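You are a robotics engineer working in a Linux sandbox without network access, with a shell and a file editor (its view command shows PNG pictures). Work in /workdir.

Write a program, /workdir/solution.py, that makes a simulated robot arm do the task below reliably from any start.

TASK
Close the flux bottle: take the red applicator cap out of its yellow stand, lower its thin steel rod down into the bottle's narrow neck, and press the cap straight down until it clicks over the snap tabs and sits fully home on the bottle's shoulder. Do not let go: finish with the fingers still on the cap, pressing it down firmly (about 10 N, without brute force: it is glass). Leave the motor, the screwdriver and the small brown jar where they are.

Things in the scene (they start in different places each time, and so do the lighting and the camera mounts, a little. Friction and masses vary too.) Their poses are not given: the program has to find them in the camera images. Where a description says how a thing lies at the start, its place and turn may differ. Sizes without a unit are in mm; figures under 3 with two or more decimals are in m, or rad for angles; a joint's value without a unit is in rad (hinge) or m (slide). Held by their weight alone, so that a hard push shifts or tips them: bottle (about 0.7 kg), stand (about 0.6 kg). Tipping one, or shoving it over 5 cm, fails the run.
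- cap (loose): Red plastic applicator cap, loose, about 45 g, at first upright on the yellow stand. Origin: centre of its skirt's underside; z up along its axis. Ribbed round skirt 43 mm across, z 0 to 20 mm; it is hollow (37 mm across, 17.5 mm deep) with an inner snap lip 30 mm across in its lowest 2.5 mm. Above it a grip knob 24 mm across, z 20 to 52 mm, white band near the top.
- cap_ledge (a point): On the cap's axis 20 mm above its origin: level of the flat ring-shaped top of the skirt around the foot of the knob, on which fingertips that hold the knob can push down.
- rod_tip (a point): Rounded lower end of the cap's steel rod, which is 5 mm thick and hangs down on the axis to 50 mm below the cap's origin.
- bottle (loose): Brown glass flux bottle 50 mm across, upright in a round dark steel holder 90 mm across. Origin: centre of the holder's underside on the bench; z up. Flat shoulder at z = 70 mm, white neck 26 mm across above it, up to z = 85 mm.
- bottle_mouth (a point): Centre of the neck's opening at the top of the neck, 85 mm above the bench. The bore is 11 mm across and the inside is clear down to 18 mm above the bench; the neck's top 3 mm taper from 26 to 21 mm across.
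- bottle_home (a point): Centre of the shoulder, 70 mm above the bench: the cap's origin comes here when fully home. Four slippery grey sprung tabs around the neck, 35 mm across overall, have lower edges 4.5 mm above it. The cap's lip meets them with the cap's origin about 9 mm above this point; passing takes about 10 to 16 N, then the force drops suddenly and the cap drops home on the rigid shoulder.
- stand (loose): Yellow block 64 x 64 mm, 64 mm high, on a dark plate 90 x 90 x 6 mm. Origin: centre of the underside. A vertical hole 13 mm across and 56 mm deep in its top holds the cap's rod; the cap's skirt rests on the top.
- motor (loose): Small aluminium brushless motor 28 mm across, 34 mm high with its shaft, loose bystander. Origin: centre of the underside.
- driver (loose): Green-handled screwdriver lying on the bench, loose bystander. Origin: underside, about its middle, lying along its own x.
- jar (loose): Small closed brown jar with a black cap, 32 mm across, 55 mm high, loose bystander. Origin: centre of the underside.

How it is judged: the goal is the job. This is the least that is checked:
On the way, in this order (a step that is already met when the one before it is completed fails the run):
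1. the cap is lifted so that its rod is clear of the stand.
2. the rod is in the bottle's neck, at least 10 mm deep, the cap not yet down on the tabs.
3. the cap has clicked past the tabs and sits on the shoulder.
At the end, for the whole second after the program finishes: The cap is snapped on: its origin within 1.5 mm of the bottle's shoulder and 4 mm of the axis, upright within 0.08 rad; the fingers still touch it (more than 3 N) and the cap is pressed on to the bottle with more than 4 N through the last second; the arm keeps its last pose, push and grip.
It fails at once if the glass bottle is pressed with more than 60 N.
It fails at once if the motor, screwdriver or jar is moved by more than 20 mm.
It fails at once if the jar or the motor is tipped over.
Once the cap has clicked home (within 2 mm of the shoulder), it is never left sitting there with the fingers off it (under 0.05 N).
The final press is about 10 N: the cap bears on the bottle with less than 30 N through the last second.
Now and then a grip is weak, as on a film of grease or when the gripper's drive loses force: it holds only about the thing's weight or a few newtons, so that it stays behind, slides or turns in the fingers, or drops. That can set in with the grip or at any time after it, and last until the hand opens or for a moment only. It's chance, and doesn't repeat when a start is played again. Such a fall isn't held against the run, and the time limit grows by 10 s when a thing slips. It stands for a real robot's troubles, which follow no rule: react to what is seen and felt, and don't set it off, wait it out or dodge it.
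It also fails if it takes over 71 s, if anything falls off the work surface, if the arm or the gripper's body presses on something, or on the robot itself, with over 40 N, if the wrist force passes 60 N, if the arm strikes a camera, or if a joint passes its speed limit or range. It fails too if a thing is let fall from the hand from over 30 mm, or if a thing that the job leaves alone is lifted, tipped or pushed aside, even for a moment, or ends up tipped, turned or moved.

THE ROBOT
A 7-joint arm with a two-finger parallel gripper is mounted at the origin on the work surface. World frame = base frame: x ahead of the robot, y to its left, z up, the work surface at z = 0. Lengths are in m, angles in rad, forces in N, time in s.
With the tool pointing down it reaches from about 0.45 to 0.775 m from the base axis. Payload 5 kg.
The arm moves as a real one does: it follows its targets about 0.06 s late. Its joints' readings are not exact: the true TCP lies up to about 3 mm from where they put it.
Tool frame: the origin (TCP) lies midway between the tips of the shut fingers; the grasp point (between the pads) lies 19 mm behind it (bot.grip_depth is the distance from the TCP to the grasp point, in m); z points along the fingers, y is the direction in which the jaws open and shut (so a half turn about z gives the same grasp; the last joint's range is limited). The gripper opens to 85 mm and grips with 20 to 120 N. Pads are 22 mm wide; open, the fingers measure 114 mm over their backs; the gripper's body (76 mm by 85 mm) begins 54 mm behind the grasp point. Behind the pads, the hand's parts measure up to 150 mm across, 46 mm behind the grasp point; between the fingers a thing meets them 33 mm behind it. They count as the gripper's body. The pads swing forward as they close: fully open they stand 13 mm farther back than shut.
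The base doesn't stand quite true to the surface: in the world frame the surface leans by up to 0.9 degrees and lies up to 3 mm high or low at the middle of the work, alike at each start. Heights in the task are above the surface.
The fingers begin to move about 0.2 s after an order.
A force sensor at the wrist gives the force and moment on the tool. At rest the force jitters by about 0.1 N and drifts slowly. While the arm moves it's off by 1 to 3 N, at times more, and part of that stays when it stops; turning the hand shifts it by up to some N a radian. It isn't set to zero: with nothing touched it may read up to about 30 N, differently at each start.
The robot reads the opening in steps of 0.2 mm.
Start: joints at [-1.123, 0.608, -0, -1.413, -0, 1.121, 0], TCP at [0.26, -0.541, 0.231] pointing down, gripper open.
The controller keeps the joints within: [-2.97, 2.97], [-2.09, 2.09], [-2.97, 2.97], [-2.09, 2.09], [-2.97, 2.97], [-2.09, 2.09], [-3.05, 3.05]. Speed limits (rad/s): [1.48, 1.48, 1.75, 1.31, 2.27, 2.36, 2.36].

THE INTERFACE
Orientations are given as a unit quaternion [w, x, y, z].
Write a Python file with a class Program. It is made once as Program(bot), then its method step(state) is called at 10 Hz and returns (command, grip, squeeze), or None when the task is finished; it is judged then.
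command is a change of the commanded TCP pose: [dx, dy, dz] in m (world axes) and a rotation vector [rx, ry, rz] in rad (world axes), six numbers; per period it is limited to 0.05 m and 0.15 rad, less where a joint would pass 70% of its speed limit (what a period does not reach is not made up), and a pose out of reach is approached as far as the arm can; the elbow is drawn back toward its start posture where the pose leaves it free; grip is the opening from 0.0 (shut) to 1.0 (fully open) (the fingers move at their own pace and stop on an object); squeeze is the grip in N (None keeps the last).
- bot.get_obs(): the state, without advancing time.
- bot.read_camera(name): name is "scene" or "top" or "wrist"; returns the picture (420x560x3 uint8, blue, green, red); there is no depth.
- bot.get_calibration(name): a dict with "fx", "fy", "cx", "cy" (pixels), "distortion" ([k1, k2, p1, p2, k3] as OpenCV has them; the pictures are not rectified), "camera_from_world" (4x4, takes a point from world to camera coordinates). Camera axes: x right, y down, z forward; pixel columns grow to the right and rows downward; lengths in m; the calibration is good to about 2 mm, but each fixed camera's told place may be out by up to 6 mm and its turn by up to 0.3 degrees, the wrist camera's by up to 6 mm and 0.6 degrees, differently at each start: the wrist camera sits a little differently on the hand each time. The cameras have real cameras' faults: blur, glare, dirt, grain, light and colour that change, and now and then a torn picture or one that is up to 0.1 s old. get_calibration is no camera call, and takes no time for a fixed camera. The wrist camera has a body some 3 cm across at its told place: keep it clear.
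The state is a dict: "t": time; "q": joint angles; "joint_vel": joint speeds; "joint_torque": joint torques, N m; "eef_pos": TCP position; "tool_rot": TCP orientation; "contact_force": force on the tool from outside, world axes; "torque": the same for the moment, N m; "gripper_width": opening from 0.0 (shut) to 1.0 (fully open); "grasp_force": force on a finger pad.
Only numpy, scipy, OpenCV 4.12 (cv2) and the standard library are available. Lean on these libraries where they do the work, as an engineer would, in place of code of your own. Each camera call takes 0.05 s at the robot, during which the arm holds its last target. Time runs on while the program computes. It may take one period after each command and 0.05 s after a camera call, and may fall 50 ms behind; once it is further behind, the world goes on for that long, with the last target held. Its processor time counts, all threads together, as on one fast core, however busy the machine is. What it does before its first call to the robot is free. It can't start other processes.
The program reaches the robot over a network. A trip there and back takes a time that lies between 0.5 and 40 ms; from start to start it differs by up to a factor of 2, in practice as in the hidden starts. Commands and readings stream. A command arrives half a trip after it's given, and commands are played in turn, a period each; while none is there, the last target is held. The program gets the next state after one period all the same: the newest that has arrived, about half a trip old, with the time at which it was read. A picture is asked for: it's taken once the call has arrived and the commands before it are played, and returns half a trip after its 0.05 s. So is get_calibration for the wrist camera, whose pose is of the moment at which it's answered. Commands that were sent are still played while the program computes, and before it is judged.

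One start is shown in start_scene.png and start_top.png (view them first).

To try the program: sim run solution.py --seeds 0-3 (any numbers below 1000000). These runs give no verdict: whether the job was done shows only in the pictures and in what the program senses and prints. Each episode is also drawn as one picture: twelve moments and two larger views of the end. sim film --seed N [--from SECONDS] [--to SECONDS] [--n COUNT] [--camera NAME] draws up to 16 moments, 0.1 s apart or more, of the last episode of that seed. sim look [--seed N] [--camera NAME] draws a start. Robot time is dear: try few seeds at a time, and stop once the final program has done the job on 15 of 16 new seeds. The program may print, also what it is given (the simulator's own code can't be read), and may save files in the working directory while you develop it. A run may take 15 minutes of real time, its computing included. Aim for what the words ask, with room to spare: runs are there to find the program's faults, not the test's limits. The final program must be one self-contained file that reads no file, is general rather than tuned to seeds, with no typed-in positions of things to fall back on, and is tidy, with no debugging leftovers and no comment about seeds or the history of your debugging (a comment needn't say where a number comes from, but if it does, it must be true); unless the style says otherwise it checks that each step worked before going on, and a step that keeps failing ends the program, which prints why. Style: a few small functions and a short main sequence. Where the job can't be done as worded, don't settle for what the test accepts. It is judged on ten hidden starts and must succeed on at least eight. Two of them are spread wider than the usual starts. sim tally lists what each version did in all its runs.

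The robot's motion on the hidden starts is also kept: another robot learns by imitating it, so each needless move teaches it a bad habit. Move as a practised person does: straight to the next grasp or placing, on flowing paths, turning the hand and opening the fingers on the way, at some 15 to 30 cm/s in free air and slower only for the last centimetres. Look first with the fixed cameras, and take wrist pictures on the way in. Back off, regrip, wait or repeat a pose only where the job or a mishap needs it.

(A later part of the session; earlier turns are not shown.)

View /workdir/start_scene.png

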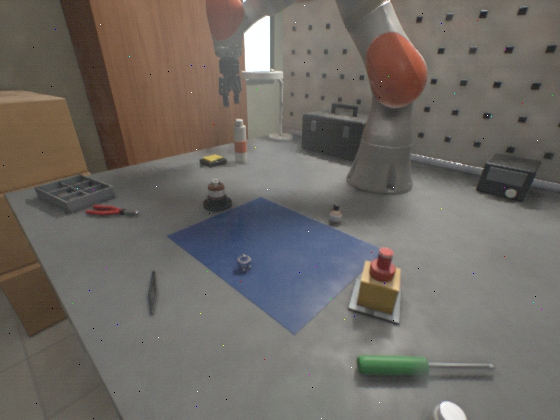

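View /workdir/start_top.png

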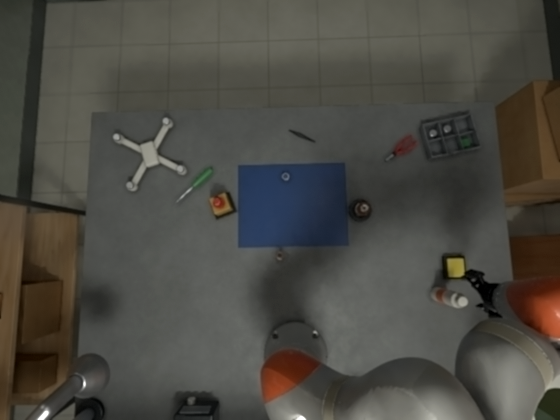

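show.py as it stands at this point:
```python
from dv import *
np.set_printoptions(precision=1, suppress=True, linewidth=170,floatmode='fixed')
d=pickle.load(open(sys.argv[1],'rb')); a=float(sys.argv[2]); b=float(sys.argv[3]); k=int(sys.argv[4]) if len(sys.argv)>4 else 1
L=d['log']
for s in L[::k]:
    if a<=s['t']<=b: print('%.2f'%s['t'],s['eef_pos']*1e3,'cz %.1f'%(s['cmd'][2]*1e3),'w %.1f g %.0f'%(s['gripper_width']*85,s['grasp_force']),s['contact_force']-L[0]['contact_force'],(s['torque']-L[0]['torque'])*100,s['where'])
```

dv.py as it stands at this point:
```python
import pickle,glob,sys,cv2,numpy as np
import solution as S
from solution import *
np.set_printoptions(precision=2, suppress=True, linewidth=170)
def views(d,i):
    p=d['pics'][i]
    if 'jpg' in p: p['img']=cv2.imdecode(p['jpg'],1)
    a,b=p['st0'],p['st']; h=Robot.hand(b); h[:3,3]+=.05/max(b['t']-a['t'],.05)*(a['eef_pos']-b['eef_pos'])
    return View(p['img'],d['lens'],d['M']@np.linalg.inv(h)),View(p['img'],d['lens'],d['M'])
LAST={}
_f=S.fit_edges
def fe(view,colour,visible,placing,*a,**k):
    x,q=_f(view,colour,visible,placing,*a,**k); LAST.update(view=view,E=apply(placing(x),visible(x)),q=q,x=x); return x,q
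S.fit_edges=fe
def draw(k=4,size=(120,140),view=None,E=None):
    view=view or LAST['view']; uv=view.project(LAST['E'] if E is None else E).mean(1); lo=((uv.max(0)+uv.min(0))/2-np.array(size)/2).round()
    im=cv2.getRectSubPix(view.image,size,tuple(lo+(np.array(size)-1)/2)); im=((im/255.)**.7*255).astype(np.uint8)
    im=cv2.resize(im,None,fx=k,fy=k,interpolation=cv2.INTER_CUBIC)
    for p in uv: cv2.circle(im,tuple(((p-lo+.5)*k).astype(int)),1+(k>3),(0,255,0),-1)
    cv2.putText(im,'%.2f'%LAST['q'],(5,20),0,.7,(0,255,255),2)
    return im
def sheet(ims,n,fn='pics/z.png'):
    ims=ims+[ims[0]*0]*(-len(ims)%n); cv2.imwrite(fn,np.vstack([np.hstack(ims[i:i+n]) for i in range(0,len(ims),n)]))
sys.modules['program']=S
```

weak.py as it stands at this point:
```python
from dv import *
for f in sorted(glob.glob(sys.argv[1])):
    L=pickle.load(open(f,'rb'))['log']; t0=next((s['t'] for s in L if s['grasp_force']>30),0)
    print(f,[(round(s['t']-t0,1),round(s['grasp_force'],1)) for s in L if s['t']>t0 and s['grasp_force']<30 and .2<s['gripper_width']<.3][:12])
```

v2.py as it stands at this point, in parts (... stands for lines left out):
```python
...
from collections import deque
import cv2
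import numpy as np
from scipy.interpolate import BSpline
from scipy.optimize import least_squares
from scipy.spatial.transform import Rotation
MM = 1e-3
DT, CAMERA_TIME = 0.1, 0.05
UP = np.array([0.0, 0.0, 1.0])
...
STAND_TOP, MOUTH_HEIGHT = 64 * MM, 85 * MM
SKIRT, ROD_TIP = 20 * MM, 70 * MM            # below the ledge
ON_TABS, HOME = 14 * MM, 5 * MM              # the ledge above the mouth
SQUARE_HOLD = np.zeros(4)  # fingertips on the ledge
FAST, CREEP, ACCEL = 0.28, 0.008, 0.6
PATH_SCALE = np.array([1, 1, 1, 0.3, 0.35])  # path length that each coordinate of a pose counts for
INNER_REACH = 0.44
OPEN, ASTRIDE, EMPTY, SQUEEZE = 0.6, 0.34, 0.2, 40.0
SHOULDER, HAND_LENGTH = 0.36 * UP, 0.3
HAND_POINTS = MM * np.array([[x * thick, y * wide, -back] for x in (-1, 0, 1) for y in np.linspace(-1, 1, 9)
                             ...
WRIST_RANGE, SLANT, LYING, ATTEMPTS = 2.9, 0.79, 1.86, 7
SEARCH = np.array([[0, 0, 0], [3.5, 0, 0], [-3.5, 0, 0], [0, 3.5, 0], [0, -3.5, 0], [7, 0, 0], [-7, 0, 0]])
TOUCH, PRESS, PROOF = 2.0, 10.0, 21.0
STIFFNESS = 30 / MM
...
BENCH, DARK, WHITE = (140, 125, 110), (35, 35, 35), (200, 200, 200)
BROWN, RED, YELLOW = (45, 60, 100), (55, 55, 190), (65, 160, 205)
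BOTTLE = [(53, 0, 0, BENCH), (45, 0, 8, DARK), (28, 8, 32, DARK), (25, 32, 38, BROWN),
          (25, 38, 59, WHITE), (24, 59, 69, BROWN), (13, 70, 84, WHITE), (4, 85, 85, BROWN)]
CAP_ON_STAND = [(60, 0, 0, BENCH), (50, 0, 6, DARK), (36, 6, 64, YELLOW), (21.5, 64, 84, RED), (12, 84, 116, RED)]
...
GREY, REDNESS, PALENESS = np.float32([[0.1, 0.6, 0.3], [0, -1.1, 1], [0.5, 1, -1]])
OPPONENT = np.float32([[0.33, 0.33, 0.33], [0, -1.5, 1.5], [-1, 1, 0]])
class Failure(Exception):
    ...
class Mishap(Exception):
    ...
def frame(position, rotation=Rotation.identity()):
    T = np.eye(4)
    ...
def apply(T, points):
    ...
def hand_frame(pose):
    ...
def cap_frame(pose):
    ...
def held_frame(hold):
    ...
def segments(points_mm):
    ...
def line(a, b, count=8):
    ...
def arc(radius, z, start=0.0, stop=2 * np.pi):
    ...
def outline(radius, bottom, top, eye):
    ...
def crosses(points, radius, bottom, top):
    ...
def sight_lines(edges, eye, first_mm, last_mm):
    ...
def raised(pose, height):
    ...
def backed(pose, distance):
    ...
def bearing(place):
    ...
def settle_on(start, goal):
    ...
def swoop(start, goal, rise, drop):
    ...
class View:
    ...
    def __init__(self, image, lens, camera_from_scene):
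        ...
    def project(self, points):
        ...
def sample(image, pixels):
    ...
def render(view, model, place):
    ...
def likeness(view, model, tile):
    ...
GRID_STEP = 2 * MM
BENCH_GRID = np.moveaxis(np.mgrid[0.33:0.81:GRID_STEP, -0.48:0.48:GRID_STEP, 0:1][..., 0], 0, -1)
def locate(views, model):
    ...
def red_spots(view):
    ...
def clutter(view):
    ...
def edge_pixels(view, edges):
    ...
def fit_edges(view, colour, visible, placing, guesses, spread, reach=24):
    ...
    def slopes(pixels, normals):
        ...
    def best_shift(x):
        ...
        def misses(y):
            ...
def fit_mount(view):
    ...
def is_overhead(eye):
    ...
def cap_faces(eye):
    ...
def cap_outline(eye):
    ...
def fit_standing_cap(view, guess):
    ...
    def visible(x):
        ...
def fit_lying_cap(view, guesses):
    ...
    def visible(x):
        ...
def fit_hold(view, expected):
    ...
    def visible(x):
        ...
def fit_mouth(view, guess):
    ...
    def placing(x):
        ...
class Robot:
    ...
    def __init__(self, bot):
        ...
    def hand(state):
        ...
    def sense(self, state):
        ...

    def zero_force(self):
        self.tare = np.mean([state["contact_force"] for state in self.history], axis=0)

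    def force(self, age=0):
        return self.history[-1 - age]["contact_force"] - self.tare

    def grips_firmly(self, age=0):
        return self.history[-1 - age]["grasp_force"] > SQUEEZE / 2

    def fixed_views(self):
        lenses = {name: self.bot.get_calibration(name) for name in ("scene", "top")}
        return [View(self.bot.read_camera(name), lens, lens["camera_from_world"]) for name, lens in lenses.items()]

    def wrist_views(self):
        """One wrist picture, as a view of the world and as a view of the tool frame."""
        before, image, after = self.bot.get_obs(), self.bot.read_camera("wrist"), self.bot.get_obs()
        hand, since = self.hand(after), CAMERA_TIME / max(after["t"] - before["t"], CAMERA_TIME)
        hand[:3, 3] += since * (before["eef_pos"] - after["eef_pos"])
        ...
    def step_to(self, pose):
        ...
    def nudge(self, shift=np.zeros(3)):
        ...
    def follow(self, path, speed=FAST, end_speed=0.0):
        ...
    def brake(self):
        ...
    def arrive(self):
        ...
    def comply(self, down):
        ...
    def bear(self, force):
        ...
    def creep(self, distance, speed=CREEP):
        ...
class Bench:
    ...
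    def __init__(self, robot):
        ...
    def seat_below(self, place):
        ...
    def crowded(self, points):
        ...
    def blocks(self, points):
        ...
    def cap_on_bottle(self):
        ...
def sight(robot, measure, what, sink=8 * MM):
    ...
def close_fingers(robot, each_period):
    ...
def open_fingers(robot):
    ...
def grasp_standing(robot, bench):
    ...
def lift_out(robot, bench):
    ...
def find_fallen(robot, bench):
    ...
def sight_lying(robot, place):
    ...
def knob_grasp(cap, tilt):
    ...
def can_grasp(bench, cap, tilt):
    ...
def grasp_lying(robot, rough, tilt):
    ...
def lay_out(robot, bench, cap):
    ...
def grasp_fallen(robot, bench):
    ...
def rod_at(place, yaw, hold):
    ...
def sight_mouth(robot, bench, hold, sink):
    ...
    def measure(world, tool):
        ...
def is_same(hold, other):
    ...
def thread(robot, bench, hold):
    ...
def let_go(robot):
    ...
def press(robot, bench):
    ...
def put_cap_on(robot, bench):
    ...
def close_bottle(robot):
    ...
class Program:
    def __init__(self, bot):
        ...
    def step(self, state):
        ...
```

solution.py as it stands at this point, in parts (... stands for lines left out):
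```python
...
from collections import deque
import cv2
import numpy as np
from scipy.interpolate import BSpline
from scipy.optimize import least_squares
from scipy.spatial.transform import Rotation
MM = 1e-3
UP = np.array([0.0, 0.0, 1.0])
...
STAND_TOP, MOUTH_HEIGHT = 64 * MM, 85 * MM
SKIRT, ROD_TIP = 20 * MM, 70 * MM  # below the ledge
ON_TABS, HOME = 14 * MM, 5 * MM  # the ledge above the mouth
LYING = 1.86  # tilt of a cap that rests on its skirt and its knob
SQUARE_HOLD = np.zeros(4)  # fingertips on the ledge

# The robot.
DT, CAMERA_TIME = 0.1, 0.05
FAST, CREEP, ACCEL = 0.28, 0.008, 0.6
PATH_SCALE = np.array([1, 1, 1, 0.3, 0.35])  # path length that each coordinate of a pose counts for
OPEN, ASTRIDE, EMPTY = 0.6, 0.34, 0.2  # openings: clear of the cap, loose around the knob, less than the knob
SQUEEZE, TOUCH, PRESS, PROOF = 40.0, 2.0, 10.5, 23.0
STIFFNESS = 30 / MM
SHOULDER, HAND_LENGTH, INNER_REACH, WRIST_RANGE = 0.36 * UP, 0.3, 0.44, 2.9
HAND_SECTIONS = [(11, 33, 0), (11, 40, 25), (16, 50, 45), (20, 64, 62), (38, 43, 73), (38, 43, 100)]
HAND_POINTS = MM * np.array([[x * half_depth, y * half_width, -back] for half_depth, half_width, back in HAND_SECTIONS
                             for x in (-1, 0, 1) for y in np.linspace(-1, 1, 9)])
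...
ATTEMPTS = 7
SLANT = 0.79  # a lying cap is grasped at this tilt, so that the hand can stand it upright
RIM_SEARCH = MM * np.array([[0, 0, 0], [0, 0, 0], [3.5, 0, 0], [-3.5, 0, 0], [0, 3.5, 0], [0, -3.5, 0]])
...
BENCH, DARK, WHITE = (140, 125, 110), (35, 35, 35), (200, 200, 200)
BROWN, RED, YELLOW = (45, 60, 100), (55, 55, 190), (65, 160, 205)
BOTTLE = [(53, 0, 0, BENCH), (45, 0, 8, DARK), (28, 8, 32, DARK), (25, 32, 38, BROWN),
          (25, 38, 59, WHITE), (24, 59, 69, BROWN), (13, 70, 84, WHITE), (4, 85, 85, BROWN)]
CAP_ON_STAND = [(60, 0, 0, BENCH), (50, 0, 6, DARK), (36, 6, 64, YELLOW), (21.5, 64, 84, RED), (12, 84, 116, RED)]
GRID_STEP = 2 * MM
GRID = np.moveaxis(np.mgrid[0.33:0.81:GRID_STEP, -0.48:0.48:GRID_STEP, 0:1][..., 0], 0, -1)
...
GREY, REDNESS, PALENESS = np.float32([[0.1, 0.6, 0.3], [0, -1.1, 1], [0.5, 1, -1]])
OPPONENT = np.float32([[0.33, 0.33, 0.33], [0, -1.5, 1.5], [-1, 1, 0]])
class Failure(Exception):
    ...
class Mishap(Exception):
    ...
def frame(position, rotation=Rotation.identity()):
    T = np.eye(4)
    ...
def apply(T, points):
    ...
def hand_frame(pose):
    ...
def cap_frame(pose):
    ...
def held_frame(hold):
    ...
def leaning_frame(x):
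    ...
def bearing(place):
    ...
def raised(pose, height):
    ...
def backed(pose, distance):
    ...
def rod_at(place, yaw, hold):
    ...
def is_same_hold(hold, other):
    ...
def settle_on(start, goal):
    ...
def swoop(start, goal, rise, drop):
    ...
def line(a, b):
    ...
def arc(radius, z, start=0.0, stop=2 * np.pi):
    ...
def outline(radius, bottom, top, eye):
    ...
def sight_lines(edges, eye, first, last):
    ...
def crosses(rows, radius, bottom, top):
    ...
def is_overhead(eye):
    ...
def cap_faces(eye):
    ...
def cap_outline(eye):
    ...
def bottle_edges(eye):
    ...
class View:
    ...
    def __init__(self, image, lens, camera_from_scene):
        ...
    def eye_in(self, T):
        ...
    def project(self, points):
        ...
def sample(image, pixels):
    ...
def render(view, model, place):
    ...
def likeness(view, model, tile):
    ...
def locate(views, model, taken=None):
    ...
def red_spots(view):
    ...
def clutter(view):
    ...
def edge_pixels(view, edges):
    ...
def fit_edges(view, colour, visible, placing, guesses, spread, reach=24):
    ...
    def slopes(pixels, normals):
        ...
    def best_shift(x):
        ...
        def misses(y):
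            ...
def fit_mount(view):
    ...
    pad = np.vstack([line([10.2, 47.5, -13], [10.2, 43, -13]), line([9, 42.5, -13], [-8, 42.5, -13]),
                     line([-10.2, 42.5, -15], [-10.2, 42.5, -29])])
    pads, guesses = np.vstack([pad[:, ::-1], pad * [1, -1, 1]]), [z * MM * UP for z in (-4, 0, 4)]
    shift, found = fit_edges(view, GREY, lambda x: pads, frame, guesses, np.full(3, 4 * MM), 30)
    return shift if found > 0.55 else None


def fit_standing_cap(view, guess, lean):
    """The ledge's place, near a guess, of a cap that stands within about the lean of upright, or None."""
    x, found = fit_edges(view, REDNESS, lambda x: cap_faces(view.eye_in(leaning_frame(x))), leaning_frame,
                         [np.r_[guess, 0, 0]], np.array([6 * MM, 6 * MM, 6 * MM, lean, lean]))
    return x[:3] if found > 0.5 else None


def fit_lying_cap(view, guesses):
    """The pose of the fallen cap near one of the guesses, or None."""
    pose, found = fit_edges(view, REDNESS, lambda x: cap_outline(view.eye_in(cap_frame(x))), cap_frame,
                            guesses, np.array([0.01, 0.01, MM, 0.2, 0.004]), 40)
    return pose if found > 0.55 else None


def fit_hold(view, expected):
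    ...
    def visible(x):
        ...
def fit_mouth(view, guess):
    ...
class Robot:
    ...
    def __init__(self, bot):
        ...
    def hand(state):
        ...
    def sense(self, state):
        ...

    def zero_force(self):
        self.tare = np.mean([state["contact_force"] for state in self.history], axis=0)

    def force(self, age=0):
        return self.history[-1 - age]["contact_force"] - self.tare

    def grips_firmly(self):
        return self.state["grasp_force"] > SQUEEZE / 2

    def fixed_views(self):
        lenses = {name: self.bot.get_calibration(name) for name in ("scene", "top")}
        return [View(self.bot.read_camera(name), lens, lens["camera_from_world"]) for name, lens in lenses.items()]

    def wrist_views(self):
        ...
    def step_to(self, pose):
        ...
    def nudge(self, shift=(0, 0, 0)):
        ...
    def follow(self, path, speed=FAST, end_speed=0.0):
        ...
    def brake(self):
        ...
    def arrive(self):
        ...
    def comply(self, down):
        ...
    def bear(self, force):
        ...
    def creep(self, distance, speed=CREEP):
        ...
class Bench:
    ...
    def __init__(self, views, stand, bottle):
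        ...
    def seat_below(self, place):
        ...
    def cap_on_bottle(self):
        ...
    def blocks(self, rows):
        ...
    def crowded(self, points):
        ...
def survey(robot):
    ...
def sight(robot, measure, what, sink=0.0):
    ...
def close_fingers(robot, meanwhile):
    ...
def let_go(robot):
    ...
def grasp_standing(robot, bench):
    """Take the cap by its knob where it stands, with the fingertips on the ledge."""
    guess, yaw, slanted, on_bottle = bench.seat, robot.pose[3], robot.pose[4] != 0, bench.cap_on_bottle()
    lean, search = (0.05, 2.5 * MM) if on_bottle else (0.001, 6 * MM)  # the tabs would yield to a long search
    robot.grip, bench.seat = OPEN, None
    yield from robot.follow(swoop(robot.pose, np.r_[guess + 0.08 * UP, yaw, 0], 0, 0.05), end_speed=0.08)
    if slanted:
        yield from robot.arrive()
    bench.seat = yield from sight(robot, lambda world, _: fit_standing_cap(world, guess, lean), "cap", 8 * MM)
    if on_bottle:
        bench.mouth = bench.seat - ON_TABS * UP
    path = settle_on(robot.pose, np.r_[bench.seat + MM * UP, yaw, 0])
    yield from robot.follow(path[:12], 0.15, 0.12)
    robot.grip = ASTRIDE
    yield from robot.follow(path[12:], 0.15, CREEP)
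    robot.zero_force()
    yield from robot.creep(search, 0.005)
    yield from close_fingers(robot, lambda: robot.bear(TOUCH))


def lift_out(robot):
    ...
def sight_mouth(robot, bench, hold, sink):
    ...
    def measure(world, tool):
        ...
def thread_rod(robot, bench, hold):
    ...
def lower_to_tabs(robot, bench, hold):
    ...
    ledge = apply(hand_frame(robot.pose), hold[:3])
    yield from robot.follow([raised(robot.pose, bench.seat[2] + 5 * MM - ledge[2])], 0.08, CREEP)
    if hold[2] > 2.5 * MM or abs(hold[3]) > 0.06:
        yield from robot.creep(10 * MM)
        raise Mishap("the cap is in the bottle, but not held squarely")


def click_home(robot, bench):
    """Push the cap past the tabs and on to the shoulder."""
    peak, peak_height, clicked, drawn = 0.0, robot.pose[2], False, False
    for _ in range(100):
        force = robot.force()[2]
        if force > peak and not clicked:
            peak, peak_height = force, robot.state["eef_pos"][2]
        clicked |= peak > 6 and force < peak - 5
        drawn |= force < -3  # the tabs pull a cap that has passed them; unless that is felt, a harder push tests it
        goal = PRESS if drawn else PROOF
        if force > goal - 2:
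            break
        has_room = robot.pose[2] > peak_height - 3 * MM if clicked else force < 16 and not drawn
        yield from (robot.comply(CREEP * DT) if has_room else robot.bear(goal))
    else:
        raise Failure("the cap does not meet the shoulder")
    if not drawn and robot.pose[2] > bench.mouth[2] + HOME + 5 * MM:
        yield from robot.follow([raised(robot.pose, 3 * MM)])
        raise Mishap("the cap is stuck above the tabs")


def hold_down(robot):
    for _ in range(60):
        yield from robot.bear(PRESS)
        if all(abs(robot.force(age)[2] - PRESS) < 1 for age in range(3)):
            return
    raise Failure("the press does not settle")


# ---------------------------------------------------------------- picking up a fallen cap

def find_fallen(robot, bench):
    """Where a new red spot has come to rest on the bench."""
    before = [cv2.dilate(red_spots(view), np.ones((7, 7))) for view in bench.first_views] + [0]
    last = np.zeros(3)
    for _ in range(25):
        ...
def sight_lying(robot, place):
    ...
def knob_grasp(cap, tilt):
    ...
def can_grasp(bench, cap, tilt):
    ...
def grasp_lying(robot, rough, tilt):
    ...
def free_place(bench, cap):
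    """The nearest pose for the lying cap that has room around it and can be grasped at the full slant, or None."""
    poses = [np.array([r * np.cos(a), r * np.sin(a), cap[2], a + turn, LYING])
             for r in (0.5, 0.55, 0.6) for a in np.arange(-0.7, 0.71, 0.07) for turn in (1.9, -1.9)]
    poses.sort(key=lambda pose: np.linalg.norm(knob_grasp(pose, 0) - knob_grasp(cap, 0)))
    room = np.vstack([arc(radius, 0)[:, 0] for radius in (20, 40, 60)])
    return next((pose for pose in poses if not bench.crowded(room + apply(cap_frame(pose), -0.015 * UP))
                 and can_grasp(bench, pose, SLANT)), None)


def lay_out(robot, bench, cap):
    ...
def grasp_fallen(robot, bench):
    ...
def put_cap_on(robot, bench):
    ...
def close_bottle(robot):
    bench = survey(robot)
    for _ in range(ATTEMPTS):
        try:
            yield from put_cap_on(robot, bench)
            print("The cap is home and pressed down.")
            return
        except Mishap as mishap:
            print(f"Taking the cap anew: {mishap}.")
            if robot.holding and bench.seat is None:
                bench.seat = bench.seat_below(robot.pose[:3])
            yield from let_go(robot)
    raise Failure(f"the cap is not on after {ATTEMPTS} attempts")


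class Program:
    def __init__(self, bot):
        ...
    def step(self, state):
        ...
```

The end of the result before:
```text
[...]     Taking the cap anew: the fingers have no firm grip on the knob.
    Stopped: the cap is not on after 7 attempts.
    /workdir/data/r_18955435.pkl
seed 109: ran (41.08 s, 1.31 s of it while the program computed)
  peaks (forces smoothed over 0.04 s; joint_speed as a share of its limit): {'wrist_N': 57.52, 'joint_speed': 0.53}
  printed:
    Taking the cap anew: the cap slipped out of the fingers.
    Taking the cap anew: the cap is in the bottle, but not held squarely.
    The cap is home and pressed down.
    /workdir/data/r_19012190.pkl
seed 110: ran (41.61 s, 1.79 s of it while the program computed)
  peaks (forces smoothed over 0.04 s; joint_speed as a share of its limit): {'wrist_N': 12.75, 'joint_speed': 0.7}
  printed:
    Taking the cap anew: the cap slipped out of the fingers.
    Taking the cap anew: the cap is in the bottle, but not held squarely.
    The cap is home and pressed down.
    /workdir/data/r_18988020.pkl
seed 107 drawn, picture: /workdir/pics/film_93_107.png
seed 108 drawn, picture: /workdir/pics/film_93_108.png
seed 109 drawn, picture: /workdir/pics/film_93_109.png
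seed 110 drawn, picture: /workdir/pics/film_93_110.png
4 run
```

```bash
cd /workdir; python3 show.py data/r_18965274.pkl 7.5 16 | cut -c1-150 | awk 'NR%2'; python3 - <<'E'
from dv import *
d=pickle.load(open('data/r_19012190.pkl','rb')); L=d['log']; print(max((np.abs(s['contact_force']-L[0]['contact_force']).max(),s['t'],s['where']) for s in L))
print([(n,r*1e3) for n,i,r,a in d['fits'] if n in('fit_hold','fit_mouth','fit_lying_cap','fit_standing_cap') and r is not None])
E
python3 weak.py 'data/r_18[78]*'
```

View /workdir/pics/film_93_107.png

View /workdir/pics/film_93_109.png

```text
7.58 [ 457.2 -303.0  224.1] cz 220.7 w 13.1 g 0 [ 0.9 -0.2  0.2] [-3.6  3.0 -2.7] nudge
7.78 [ 456.4 -306.3  220.6] cz 220.7 w 0.0 g 0 [0.9 0.7 0.2] [-1.1  3.5 -6.4] nudge
7.97 [ 456.4 -306.3  220.7] cz 220.7 w 26.8 g 0 [0.9 0.6 0.2] [-0.8  3.8 -7.2] nudge
8.18 [ 456.5 -306.6  218.3] cz 204.6 w 50.9 g 0 [ 1.0 -0.1  0.6] [-0.5  5.7 -4.4] grasp_standing/follow
8.38 [ 456.2 -307.2  199.5] cz 186.1 w 51.1 g 0 [ 0.6 -0.5 -0.3] [ 0.0  3.7 -3.4] grasp_standing/follow
8.57 [ 456.1 -307.7  182.8] cz 171.0 w 51.1 g 0 [ 0.7  0.2 -0.0] [-1.2  3.7 -4.8] grasp_standing/sight/nudge
8.90 [ 457.0 -308.1  164.9] cz 143.0 w 51.1 g 0 [1.0 0.3 2.1] [-0.5  4.3 -2.4] grasp_standing/follow
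9.10 [ 461.7 -307.4  137.6] cz 118.9 w 51.1 g 0 [ 1.3  0.5 -0.1] [-0.8  2.5 -3.6] grasp_standing/follow
9.30 [ 462.4 -307.3  115.1] cz 107.0 w 51.1 g 0 [ 0.1  0.9 -0.7] [-1.2  3.7 -5.7] grasp_standing/follow
9.50 [ 462.4 -307.3  106.2] cz 104.0 w 29.0 g 0 [ 1.0  0.9 -0.0] [-0.7  4.1 -5.8] grasp_standing/follow
9.70 [ 462.5 -307.4  103.3] cz 102.0 w 28.8 g 0 [0.8 0.2 0.2] [-1.1  1.5 -4.8] grasp_standing/creep/comply/nudge
9.90 [ 462.5 -307.4  101.8] cz 101.0 w 28.8 g 0 [ 0.3  0.3 -0.2] [-1.4  2.5 -3.8] grasp_standing/creep/comply/nudge
10.10 [ 462.5 -307.4  100.8] cz 100.0 w 28.8 g 0 [ 0.8  0.4 -0.1] [ 0.0  3.5 -4.4] grasp_standing/creep/comply/nudge
10.30 [ 462.5 -307.4  100.0] cz 100.0 w 28.8 g 0 [0.7 0.4 0.1] [-1.0  3.7 -4.8] grasp_standing/close_fingers/bear/comply/nudge
10.50 [ 462.5 -307.4  100.0] cz 99.9 w 16.8 g 0 [0.7 0.4 0.0] [-1.3  1.3 -3.5] grasp_standing/close_fingers/bear/comply/nudge
10.70 [ 462.5 -307.4   99.9] cz 99.8 w 0.0 g 0 [0.5 0.2 0.0] [-0.7  4.9 -3.8] grasp_standing/close_fingers/bear/comply/nudge
10.90 [ 462.5 -307.4   99.8] cz 99.8 w 0.0 g 0 [0.6 0.4 0.2] [-0.9  3.7 -3.1] grasp_standing/close_fingers/bear/comply/nudge
11.10 [ 462.5 -307.4   99.8] cz 99.8 w 0.0 g 0 [0.5 0.4 0.1] [-0.5  2.5 -3.2] nudge
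11.30 [ 462.5 -307.4   99.8] cz 99.8 w 12.0 g 0 [ 0.6  0.4 -0.1] [ 1.2  4.2 -3.6] nudge
11.50 [ 462.5 -307.4   99.8] cz 105.5 w 41.8 g 0 [0.7 0.4 0.2] [-2.7  3.8 -3.0] grasp_standing/follow
11.70 [ 462.3 -307.3  110.6] cz 134.3 w 51.1 g 0 [ 0.1 -0.2 -0.8] [-1.5  3.0 -3.5] grasp_standing/follow
11.90 [ 462.5 -307.4  142.6] cz 165.9 w 51.1 g 0 [ 1.5 -0.1 -0.1] [-0.5  1.8 -1.5] grasp_standing/follow
12.10 [ 462.6 -307.5  170.1] cz 181.5 w 51.1 g 0 [ 0.2 -0.3 -0.4] [-1.5  1.3 -1.3] grasp_standing/follow
12.37 [ 462.7 -307.5  178.2] cz 160.0 w 51.1 g 0 [0.3 0.7 1.4] [-0.7  2.5 -3.7] grasp_standing/follow
12.62 [ 463.4 -307.8  153.4] cz 133.8 w 51.1 g 0 [-0.0  0.5  0.2] [-0.8  4.8 -5.1] grasp_standing/follow
12.82 [ 464.1 -308.1  128.0] cz 113.3 w 51.1 g 0 [ 0.5 -0.4  0.4] [-0.8  3.0 -4.9] grasp_standing/follow
13.03 [ 464.0 -308.0  111.4] cz 107.9 w 39.0 g 0 [ 0.5  0.6 -0.2] [-1.7  3.1 -4.9] grasp_standing/follow
13.22 [ 464.1 -308.0  107.2] cz 104.9 w 28.8 g 0 [0.4 0.7 0.4] [-2.3  3.8 -5.7] grasp_standing/follow
13.43 [ 464.0 -308.1  104.7] cz 103.9 w 28.8 g 0 [0.4 0.4 0.5] [-1.5  4.7 -3.8] grasp_standing/creep/comply/nudge
13.62 [ 464.1 -308.0  103.7] cz 102.9 w 28.8 g 0 [0.5 0.2 0.5] [ 1.3  6.3 -4.3] grasp_standing/creep/comply/nudge
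13.82 [ 464.1 -308.1  102.7] cz 102.4 w 28.8 g 0 [0.7 0.1 0.5] [ 1.0  5.5 -3.1] grasp_standing/close_fingers/bear/comply/nudge
14.03 [ 464.1 -308.1  102.4] cz 102.3 w 28.8 g 0 [0.9 0.1 0.4] [ 0.2  5.3 -3.3] grasp_standing/close_fingers/bear/comply/nudge
14.22 [ 464.1 -308.0  102.3] cz 102.3 w 2.0 g 0 [1.0 0.2 0.3] [ 0.6  5.7 -3.7] grasp_standing/close_fingers/bear/comply/nudge
14.43 [ 464.1 -308.1  102.2] cz 102.2 w 0.0 g 0 [0.9 0.2 0.2] [ 0.2  5.3 -4.2] grasp_standing/close_fingers/bear/comply/nudge
14.62 [ 464.1 -308.0  102.2] cz 102.2 w 0.0 g 0 [0.9 0.2 0.4] [-0.4  4.5 -4.7] nudge
14.82 [ 464.1 -308.1  102.2] cz 102.2 w 0.0 g 0 [1.0 0.3 0.3] [-0.4  5.8 -3.8] nudge
15.03 [ 464.1 -308.1  102.1] cz 102.2 w 26.8 g 0 [0.9 0.5 0.5] [ 0.2  4.6 -5.1] nudge
15.22 [ 464.0 -308.0  104.7] cz 119.4 w 50.9 g 0 [ 1.0  0.3 -0.8] [-0.7  3.8 -4.3] grasp_standing/follow
15.43 [ 464.0 -308.0  127.2] cz 154.9 w 51.1 g 0 [ 0.8  1.3 -0.4] [-3.0 -0.6 -4.9] grasp_standing/follow
15.62 [ 464.2 -308.1  161.2] cz 177.1 w 51.1 g 0 [ 1.2 -0.1  0.2] [-2.3  0.8 -3.0] grasp_standing/follow
15.82 [ 464.1 -308.1  180.3] cz 175.9 w 51.1 g 0 [ 1.3  1.8 -0.1] [-2.3  2.9 -5.8] grasp_standing/sight/nudge
(np.float64(57.233655881595475), 38.9667, 'hold_down/bear/comply/nudge')
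[('fit_standing_cap', array([ 452.21, -149.39,   85.66])), ('fit_standing_cap', array([ 451.59, -148.83,   81.66])), ('fit_standing_cap', array([ 452.13, -149.39,   85.23])), ('fit_lying_cap', array([ 491.  ,   59.97,   17.66, 5259.67, 1860.44])), ('fit_lying_cap', array([ 490.98,   60.01,   17.28, 5262.62, 1860.65])), ('fit_lying_cap', array([ 491.2 ,   60.  ,   18.67, 5264.49, 1861.55])), ('fit_lying_cap', array([ 491.12,   60.  ,   18.4 , 5263.74, 1861.52])), ('fit_lying_cap', array([ 381.93,  322.56,   17.9 , 5100.68, 1860.87])), ('fit_lying_cap', array([ 381.97,  322.57,   17.88, 5099.08, 1860.95])), ('fit_lying_cap', array([ 383.13,  319.23,   19.65, 5095.57, 1861.12])), ('fit_lying_cap', array([ 383.22,  319.08,   19.42, 5094.27, 1861.11])), ('fit_mouth', array([475.38, 155.97,  83.39])), ('fit_hold', array([ 11.81,   0.13,   4.79, 982.21])), ('fit_mouth', array([475.38, 156.05,  83.33])), ('fit_hold', array([ 11.84,   0.11,   4.72, 981.72])), ('fit_hold', array([ 11.74,   0.28,   4.23, 965.6 ])), ('fit_standing_cap', array([475.66, 153.57, 104.39])), ('fit_standing_cap', array([475.32, 153.84, 103.66]))]
data/r_18721756.pkl [(1.0, 2.4)]
data/r_18779232.pkl [(1.0, 0.0), (8.7, 0.4)]
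data/r_18865010.pkl [(0.3, 7.5), (0.4, 7.2), (0.5, 7.2), (0.6, 7.2), (0.7, 7.2), (0.8, 7.2), (0.9, 7.2), (1.0, 7.2), (1.1, 7.2), (1.2, 7.2), (1.3, 7.2), (1.4, 7.2)]
```

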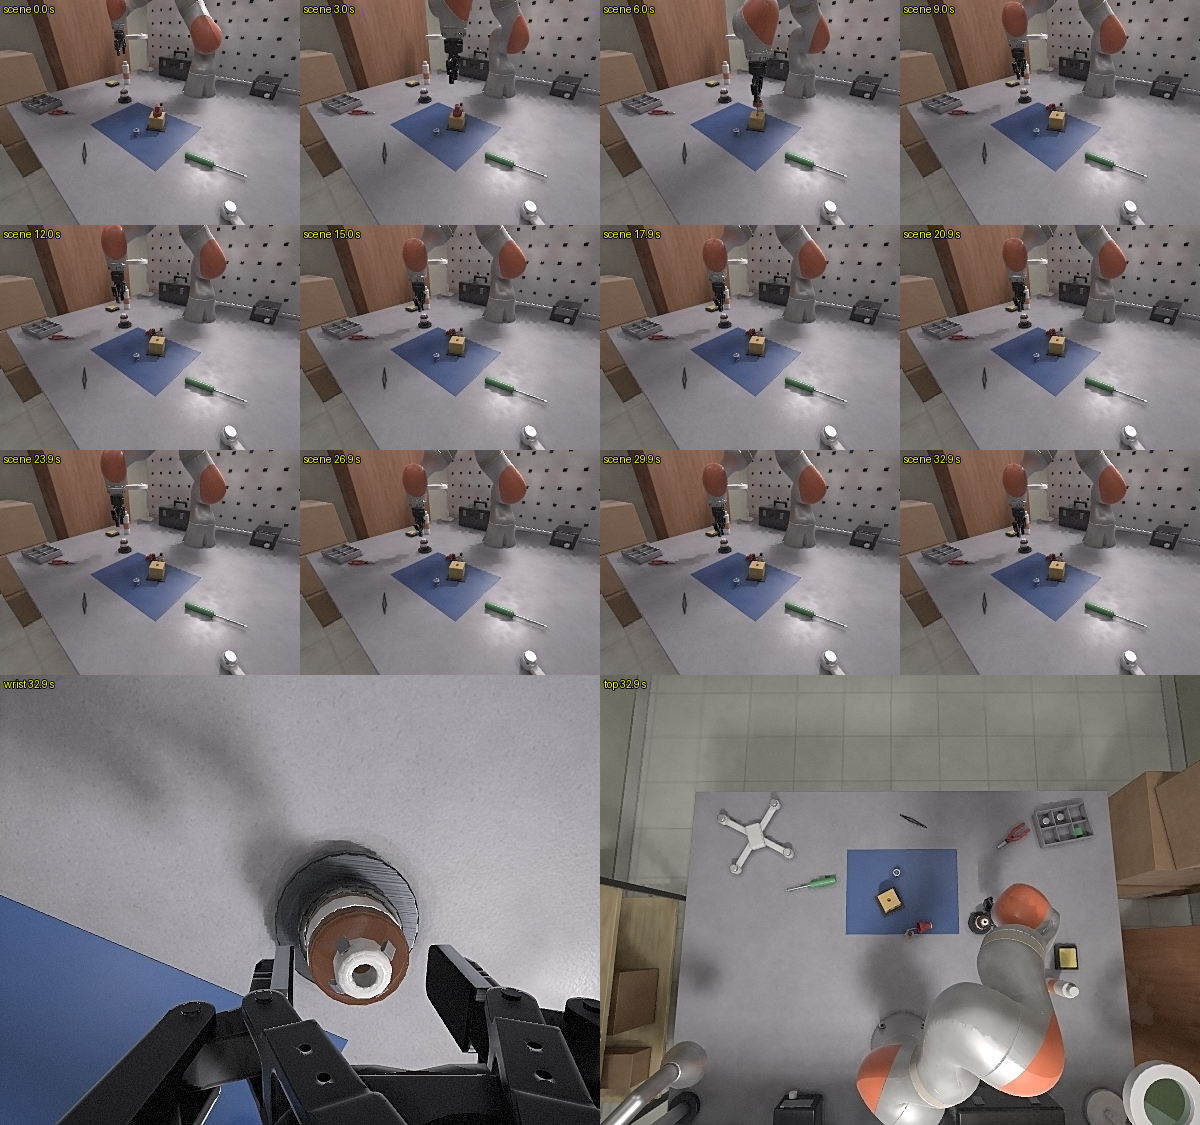

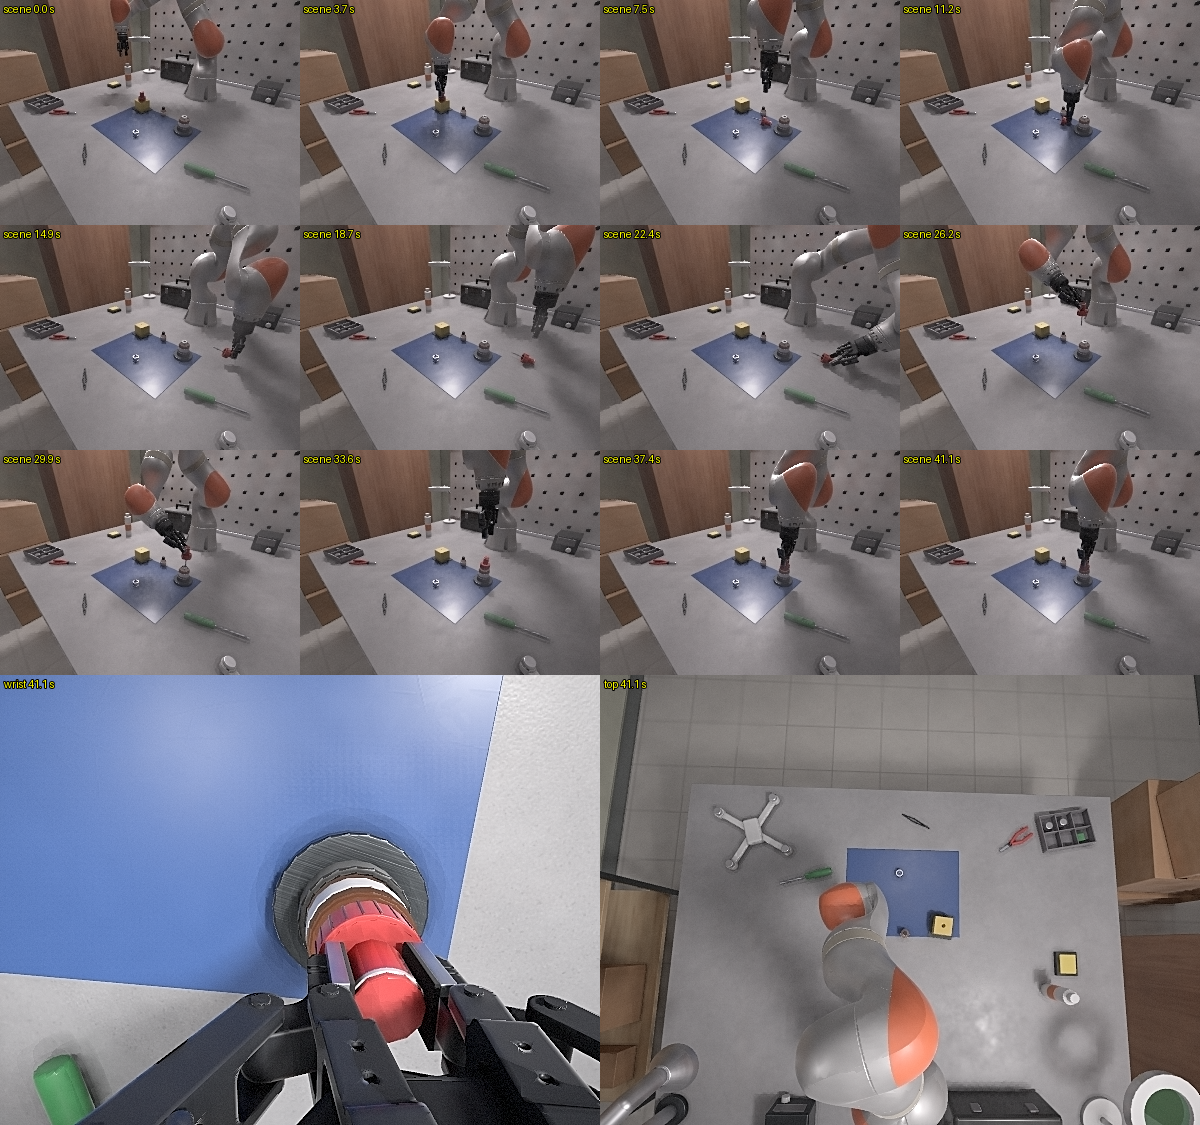

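```bash
cd /workdir; python3 show.py data/r_19012190.pkl 35 41 | cut -c1-150; python3 - <<'E'
from dv import *
for f in sorted(glob.glob('data/r_1[89]*')):
    d=pickle.load(open(f,'rb')); o=[]
    for n,i,r,a in d['fits']:
        if n=='fit_standing_cap' and r is not None:
            v=views(d,i)[0]; c=sample(v.image,v.project(arc(6,32)+r)).mean((0,1)); o.append(round((c[2]-c[1])/c[2],2))
    print(f,np.array(o))
E
```

```text
35.07 [475.4 153.7 116.9] cz 109.4 w 51.1 g 0 [ 0.1 -0.1 -0.9] [12.2  0.4 -8.9] grasp_standing/follow
35.17 [475.4 153.7 111.2] cz 108.0 w 39.0 g 0 [-0.2 -0.1 -0.5] [15.4 -2.2 -7.7] grasp_standing/follow
35.27 [475.4 153.7 108.7] cz 106.5 w 29.0 g 0 [-0.4 -0.2 -0.2] [13.5 -0.6 -7.8] grasp_standing/follow
35.37 [475.5 153.7 107.3] cz 105.0 w 28.8 g 0 [-0.5 -0.3 -0.1] [14.6 -2.3 -7.6] grasp_standing/follow
35.47 [475.5 153.7 105.8] cz 104.5 w 28.8 g 0 [-0.1 -0.0  0.5] [ 12.9  -3.6 -10.3] grasp_standing/creep/comply/nudge
35.57 [475.5 153.7 104.8] cz 104.0 w 28.8 g 0 [ 0.3 -0.0  0.2] [14.1 -2.4 -7.1] grasp_standing/creep/comply/nudge
35.67 [475.5 153.7 104.3] cz 103.5 w 28.8 g 0 [0.2 0.1 0.2] [14.4 -2.1 -6.7] grasp_standing/creep/comply/nudge
35.77 [475.5 153.7 103.8] cz 103.0 w 28.8 g 0 [ 0.2  0.2 -0.0] [15.9 -1.3 -8.2] grasp_standing/creep/comply/nudge
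35.87 [475.5 153.7 103.3] cz 102.5 w 28.8 g 0 [0.0 0.3 0.2] [15.3 -2.7 -5.8] grasp_standing/creep/comply/nudge
35.97 [475.5 153.7 102.8] cz 102.5 w 28.8 g 0 [0.0 0.0 0.2] [13.2 -2.4 -6.8] grasp_standing/close_fingers/bear/comply/nudge
36.07 [475.5 153.7 102.5] cz 102.5 w 28.8 g 0 [ 0.4 -0.1  0.1] [13.7 -2.4 -7.0] grasp_standing/close_fingers/bear/comply/nudge
36.17 [475.5 153.7 102.5] cz 102.4 w 28.8 g 0 [ 0.3 -0.0  0.3] [14.4 -3.3 -7.2] grasp_standing/close_fingers/bear/comply/nudge
36.27 [475.6 153.7 102.5] cz 101.6 w 22.7 g 40 [ 0.9 -0.1  0.8] [ 14.3 -19.0  -6.5] click_home/comply/nudge
36.37 [475.6 153.7 102.1] cz 100.8 w 22.7 g 40 [ 1.1 -0.3  2.7] [ 13.8 -17.7  -7.0] click_home/comply/nudge
36.47 [475.8 153.8 101.4] cz 100.0 w 23.3 g 16 [ 1.3 -0.2  1.7] [ 15.4 -31.8  -7.9] click_home/comply/nudge
36.57 [475.7 153.7 100.5] cz 99.2 w 23.9 g 1 [1.3 0.0 0.1] [ 14.8 -19.5  -7.6] click_home/comply/nudge
36.67 [475.7 153.7  99.7] cz 98.4 w 23.9 g 1 [ 0.7 -0.2  0.6] [ 12.3 -21.2  -7.2] click_home/comply/nudge
36.77 [475.8 153.7  98.9] cz 97.6 w 23.9 g 2 [ 1.1 -0.4  3.0] [ 11.6 -28.9  -7.6] click_home/comply/nudge
36.87 [475.8 153.7  98.2] cz 96.8 w 24.1 g 3 [ 0.3 -0.2  6.0] [10.1 -6.7 -8.4] click_home/comply/nudge
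36.97 [475.9 153.8  97.4] cz 96.0 w 24.1 g 4 [ 0.2 -0.4  7.7] [10.2 -4.7 -9.7] click_home/comply/nudge
37.07 [475.9 153.8  96.7] cz 95.2 w 24.1 g 4 [-0.0 -0.5  8.6] [ 10.2  -3.4 -10.3] click_home/comply/nudge
37.17 [475.9 153.8  95.9] cz 94.4 w 24.2 g 5 [ 0.3 -0.6 10.4] [  9.5  -2.2 -10.3] click_home/comply/nudge
37.27 [476.0 153.8  95.1] cz 93.6 w 24.2 g 4 [ 0.2 -0.3  8.2] [10.8 -7.0 -9.5] click_home/comply/nudge
37.37 [475.8 153.7  94.2] cz 92.8 w 24.2 g 1 [ 0.7 -0.6  2.8] [ 13.7 -13.8 -10.2] click_home/comply/nudge
37.47 [475.8 153.7  93.3] cz 92.5 w 24.2 g 1 [ 0.8 -0.4  1.1] [15.3 -7.6 -9.1] click_home/bear/comply/nudge
37.57 [475.7 153.7  92.7] cz 92.2 w 24.1 g 0 [ 0.0 -0.4  0.4] [12.3 -2.9 -8.1] click_home/bear/comply/nudge
37.67 [475.7 153.7  92.4] cz 91.9 w 23.9 g 1 [ 0.2 -0.4  0.3] [13.3 -3.6 -9.3] click_home/bear/comply/nudge
37.77 [475.7 153.7  92.1] cz 91.6 w 23.8 g 1 [-0.2 -0.4  0.6] [12.4 -2.3 -9.4] click_home/bear/comply/nudge
37.87 [475.7 153.7  91.8] cz 91.3 w 23.8 g 1 [-0.2 -0.4  0.6] [13.4 -1.6 -8.7] click_home/bear/comply/nudge
37.97 [475.7 153.7  91.5] cz 91.0 w 23.8 g 1 [-0.2 -0.5  0.7] [12.4 -1.1 -8.5] click_home/bear/comply/nudge
38.07 [475.7 153.7  91.2] cz 90.7 w 23.8 g 1 [-0.2 -0.3  0.3] [13.1 -0.5 -9.6] click_home/bear/comply/nudge
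38.17 [475.7 153.7  90.9] cz 90.4 w 23.8 g 4 [-0.4 -0.4  5.4] [ 9.4 12.9 -8.8] click_home/bear/comply/nudge
38.27 [475.9 153.7  90.8] cz 90.2 w 24.2 g 6 [ 0.3 -0.7 11.5] [ 2.6  9.5 -8.2] click_home/bear/comply/nudge
38.37 [476.1 153.8  90.7] cz 90.1 w 24.8 g 8 [ 0.8 -0.5 16.2] [ 4.8  5.4 -8.7] click_home/bear/comply/nudge
38.47 [476.2 153.8  90.6] cz 90.0 w 25.6 g 9 [ 0.7  0.0 18.1] [11.0  6.0 -8.7] click_home/bear/comply/nudge
38.57 [476.2 153.8  90.5] cz 89.9 w 27.8 g 8 [ 0.6 -0.0 16.1] [12.4  7.4 -7.1] click_home/bear/comply/nudge
38.67 [476.1 153.8  90.3] cz 89.6 w 32.1 g 4 [ 0.4 -0.5  8.3] [13.3  4.8 -8.8] click_home/bear/comply/nudge
38.77 [475.9 153.7  89.9] cz 89.3 w 36.1 g 2 [ 0.1 -0.3  4.6] [14.6  3.4 -8.6] click_home/bear/comply/nudge
38.87 [475.9 153.7  89.6] cz 89.0 w 37.8 g 3 [0.5 0.2 7.0] [14.1  4.4 -7.5] click_home/bear/comply/nudge
38.97 [476.5 154.0  90.3] cz 89.9 w 23.0 g 63 [-2.7 -0.7 57.2] [-17.8 155.9  -7.9] hold_down/bear/comply/nudge
39.07 [476.5 154.0  90.6] cz 90.4 w 23.0 g 62 [-2.3  0.1 36.9] [16.0 96.7 -7.9] hold_down/bear/comply/nudge
39.17 [476.4 154.0  90.8] cz 90.5 w 22.8 g 60 [ 2.4  1.5 15.3] [ 47.8 -36.9 -10.0] hold_down/bear/comply/nudge
39.27 [476.2 153.9  90.8] cz 90.5 w 22.8 g 59 [ 2.0  0.5 11.1] [ 28.6 -28.9  -7.1] hold_down/bear/comply/nudge
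39.37 [476.2 153.9  90.8] cz 90.5 w 22.8 g 60 [ 1.5  0.2 11.4] [ 22.8 -14.7  -6.9] hold_down/bear/comply/nudge
39.47 [476.2 153.9  90.8] cz 90.5 w 22.8 g 60 [ 1.0  0.2 11.4] [21.4 -6.4 -8.1] hold_down/bear/comply/nudge
39.57 [476.2 153.9  90.8] cz 90.5 w 22.8 g 60 [ 1.0  0.2 11.0] [20.2 -3.4 -7.1] hold_down/bear/comply/nudge
39.67 [476.2 153.9  90.8] cz 90.5 w 22.8 g 60 [ 0.8  0.1 10.7] [19.9  0.4 -8.3] hold_down/bear/comply/nudge
39.77 [476.2 153.9  90.8] cz 90.5 w 22.8 g 60 [ 0.5  0.0 10.6] [18.3  0.8 -9.4] 
data/r_18471667.pkl [0.56 0.56 0.56 0.56]
data/r_18482921.pkl [0.56 0.58 0.56 0.56]
data/r_18546692.pkl [0.56 0.56]
data/r_18549805.pkl [0.63 0.63 0.64]
data/r_18610741.pkl [0.55 0.55]
data/r_18620129.pkl [0.32 0.3 ]
data/r_18721756.pkl [0.55 0.57]
data/r_18779232.pkl [0.63 0.64 0.64 0.65]
data/r_18865010.pkl [0.6  0.59 0.6  0.61 0.6  0.61 0.61 0.65 0.66 0.65]
data/r_18955435.pkl [0.64 0.65 0.08 0.09 0.1  0.1  0.1  0.1  0.1  0.1  0.1  0.1  0.1  0.1 ]
data/r_18965274.pkl [ 0.48  0.47 -0.09 -0.09 -0.08 -0.09 -0.08 -0.09 -0.08 -0.07 -0.09 -0.08 -0.06 -0.08 -0.07]
data/r_18988020.pkl [0.65 0.66 0.64 0.64]
data/r_19012190.pkl [0.58 0.58 0.59 0.58 0.57]
```

```bash
cd /workdir; python3 - <<'E'
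s=open('solution.py').read()
def rep(a,b):
    global s
    assert a in s,a
    s=s.replace(a,b)
def between(a,b,new):
    global s
    s=s[:s.index(a)]+new+s[s.index(b):]
between("def click_home","# ---------------------------------------------------------------- picking up",'''def click_home(robot, bench):
    """Push the cap past the tabs and on to the shoulder."""
    peak, peak_height, dropped, passed = 0.0, robot.pose[2], False, False
    for _ in range(100):
        force, height = robot.force()[2], robot.state["eef_pos"][2]
        if force > peak and not dropped:
            peak, peak_height = force, height
        dropped |= peak > 6 and force < peak - 5
        passed |= force < -3 or dropped and force < 4 and height < peak_height - 3 * MM
        goal = PRESS if passed else PROOF  # unless the click was felt, only a harder push tells tabs from shoulder
        if force > goal - 2 and (passed or height < bench.mouth[2] + HOME + 5 * MM) or passed and robot.spread():
            return
        weak = not any(robot.grips_firmly(age) for age in range(3))
        if not passed and (force > goal - 2 or robot.spread() or weak and peak < 6):
            yield from robot.follow([raised(robot.pose, 3 * MM)])
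            raise Mishap("the grip is weak" if weak else "the cap is stuck above the tabs")
        has_room = robot.pose[2] > peak_height - 3 * MM if dropped else force < 16 and not passed
        yield from (robot.comply(CREEP * DT) if has_room else robot.bear(goal))
    raise Failure("the cap does not meet the shoulder")


def hold_down(robot):
    for _ in range(60):
        goal = 0.7 * PRESS if robot.spread() else PRESS
        yield from robot.bear(goal)
        if all(abs(robot.force(age)[2] - goal) < 1 for age in range(3)):
            return
    raise Failure("the press does not settle")


''')
rep('''    def grips_firmly(self):
        return self.state["grasp_force"] > SQUEEZE / 2
''','''    def grips_firmly(self, age=0):
        return self.history[-1 - age]["grasp_force"] > SQUEEZE / 2

    def spread(self):
        """Whether the fingers have left the knob: a push on their tips opens them when their drive is weak."""
        return self.state["gripper_width"] > OFF_KNOB
''')
rep("OPEN, ASTRIDE, EMPTY = 0.6, 0.34, 0.2  # openings: clear of the cap, loose around the knob, less than the knob","OPEN, ASTRIDE, OFF_KNOB, EMPTY = 0.6, 0.34, 0.297, 0.2  # openings; the knob's is 0.28")
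between("def fit_standing_cap","def fit_lying_cap",'''def fit_standing_cap(view, guess, on_bottle):
    """The ledge's place near a guess, or None. On the tabs the cap may lean, and the bare bottle resembles it."""
    lean = 0.05 if on_bottle else 0.001
    x, found = fit_edges(view, REDNESS, lambda x: cap_faces(view.eye_in(leaning_frame(x))), leaning_frame,
                         [np.r_[guess, 0, 0]], np.array([6 * MM, 6 * MM, 6 * MM, lean, lean]))
    _, green, red = sample(view.image, view.project(apply(leaning_frame(x), arc(6, 32)))).mean(axis=(0, 1))
    return x[:3] if found > 0.5 and (green < 0.83 * red or not on_bottle) else None


''')
rep('''    lean, search = (0.05, 2.5 * MM) if on_bottle else (0.001, 6 * MM)  # the tabs would yield to a long search
''','')
rep("fit_standing_cap(world, guess, lean)","fit_standing_cap(world, guess, on_bottle)")
rep("robot.creep(search, 0.005)","robot.creep(3 * MM if on_bottle else 6 * MM, 0.005)  # the tabs would yield to a long search")
rep('''                bench.seat = bench.seat_below(robot.pose[:3])
''','''                bench.seat = bench.seat_below(robot.pose[:3])
            elif not robot.holding and robot.state["gripper_width"] < EMPTY:
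                bench.seat = None
''')
rep("np.linalg.norm(knob_grasp(pose, 0) - knob_grasp(cap, 0))","np.linalg.norm((knob_grasp(pose, 0) - knob_grasp(cap, 0)) * [1, 1, 1, 0.1, 0])")
open('solution.py','w').write(s)
E
awk 'length>120' solution.py
mk(){ (cat solution.py harness.txt weakhook.txt; echo "START,DELAY,LEN,W=$2") > $1; }
mk devC.py "'lower_to_tabs',3,200,.2805"; mk devB.py "'click_home',11,200,.2805"; mk devA.py "'thread_rod',8,2,.295"
sim run devC.py --seeds 117; sim run devB.py --seeds 118;  sim run devA.py --seeds 107-108
```

```text
seed 117: ran (19.65 s, 0.79 s of it while the program computed)
  peaks (forces smoothed over 0.04 s; joint_speed as a share of its limit): {'wrist_N': 10.83, 'joint_speed': 0.44}
  printed:
    Taking the cap anew: the grip is weak.
    The cap is home and pressed down.
    /workdir/data/r_19168540.pkl
seed 117 drawn, picture: /workdir/pics/film_94_117.png
1 run
seed 118: ran (17.01 s, 0.62 s of it while the program computed)
  peaks (forces smoothed over 0.04 s; joint_speed as a share of its limit): {'wrist_N': 12.0, 'joint_speed': 0.34}
  printed:
    The cap is home and pressed down.
    /workdir/data/r_19225667.pkl
seed 118 drawn, picture: /workdir/pics/film_95_118.png
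1 run
seed 107: ran (45.06 s, 0.97 s of it while the program computed)
  peaks (forces smoothed over 0.04 s; joint_speed as a share of its limit): {'wrist_N': 18.96, 'joint_speed': 0.62}
  printed:
    Taking the cap anew: the cap slipped out of the fingers.
    Taking the cap anew: the cap is in the bottle, but not held squarely.
    The cap is home and pressed down.
    /workdir/data/r_19352123.pkl
seed 108: ran (16.83 s, 0.62 s of it while the program computed)
  peaks (forces smoothed over 0.04 s; joint_speed as a share of its limit): {'wrist_N': 12.03, 'joint_speed': 0.39}
  printed:
    Taking the cap anew: the cap slipped out of the fingers.
    Stopped: the fallen cap is not to be seen at rest within reach.
    /workdir/data/r_19306964.pkl
seed 107 drawn, picture: /workdir/pics/film_97_107.png
seed 108 drawn, picture: /workdir/pics/film_97_108.png
2 run
```

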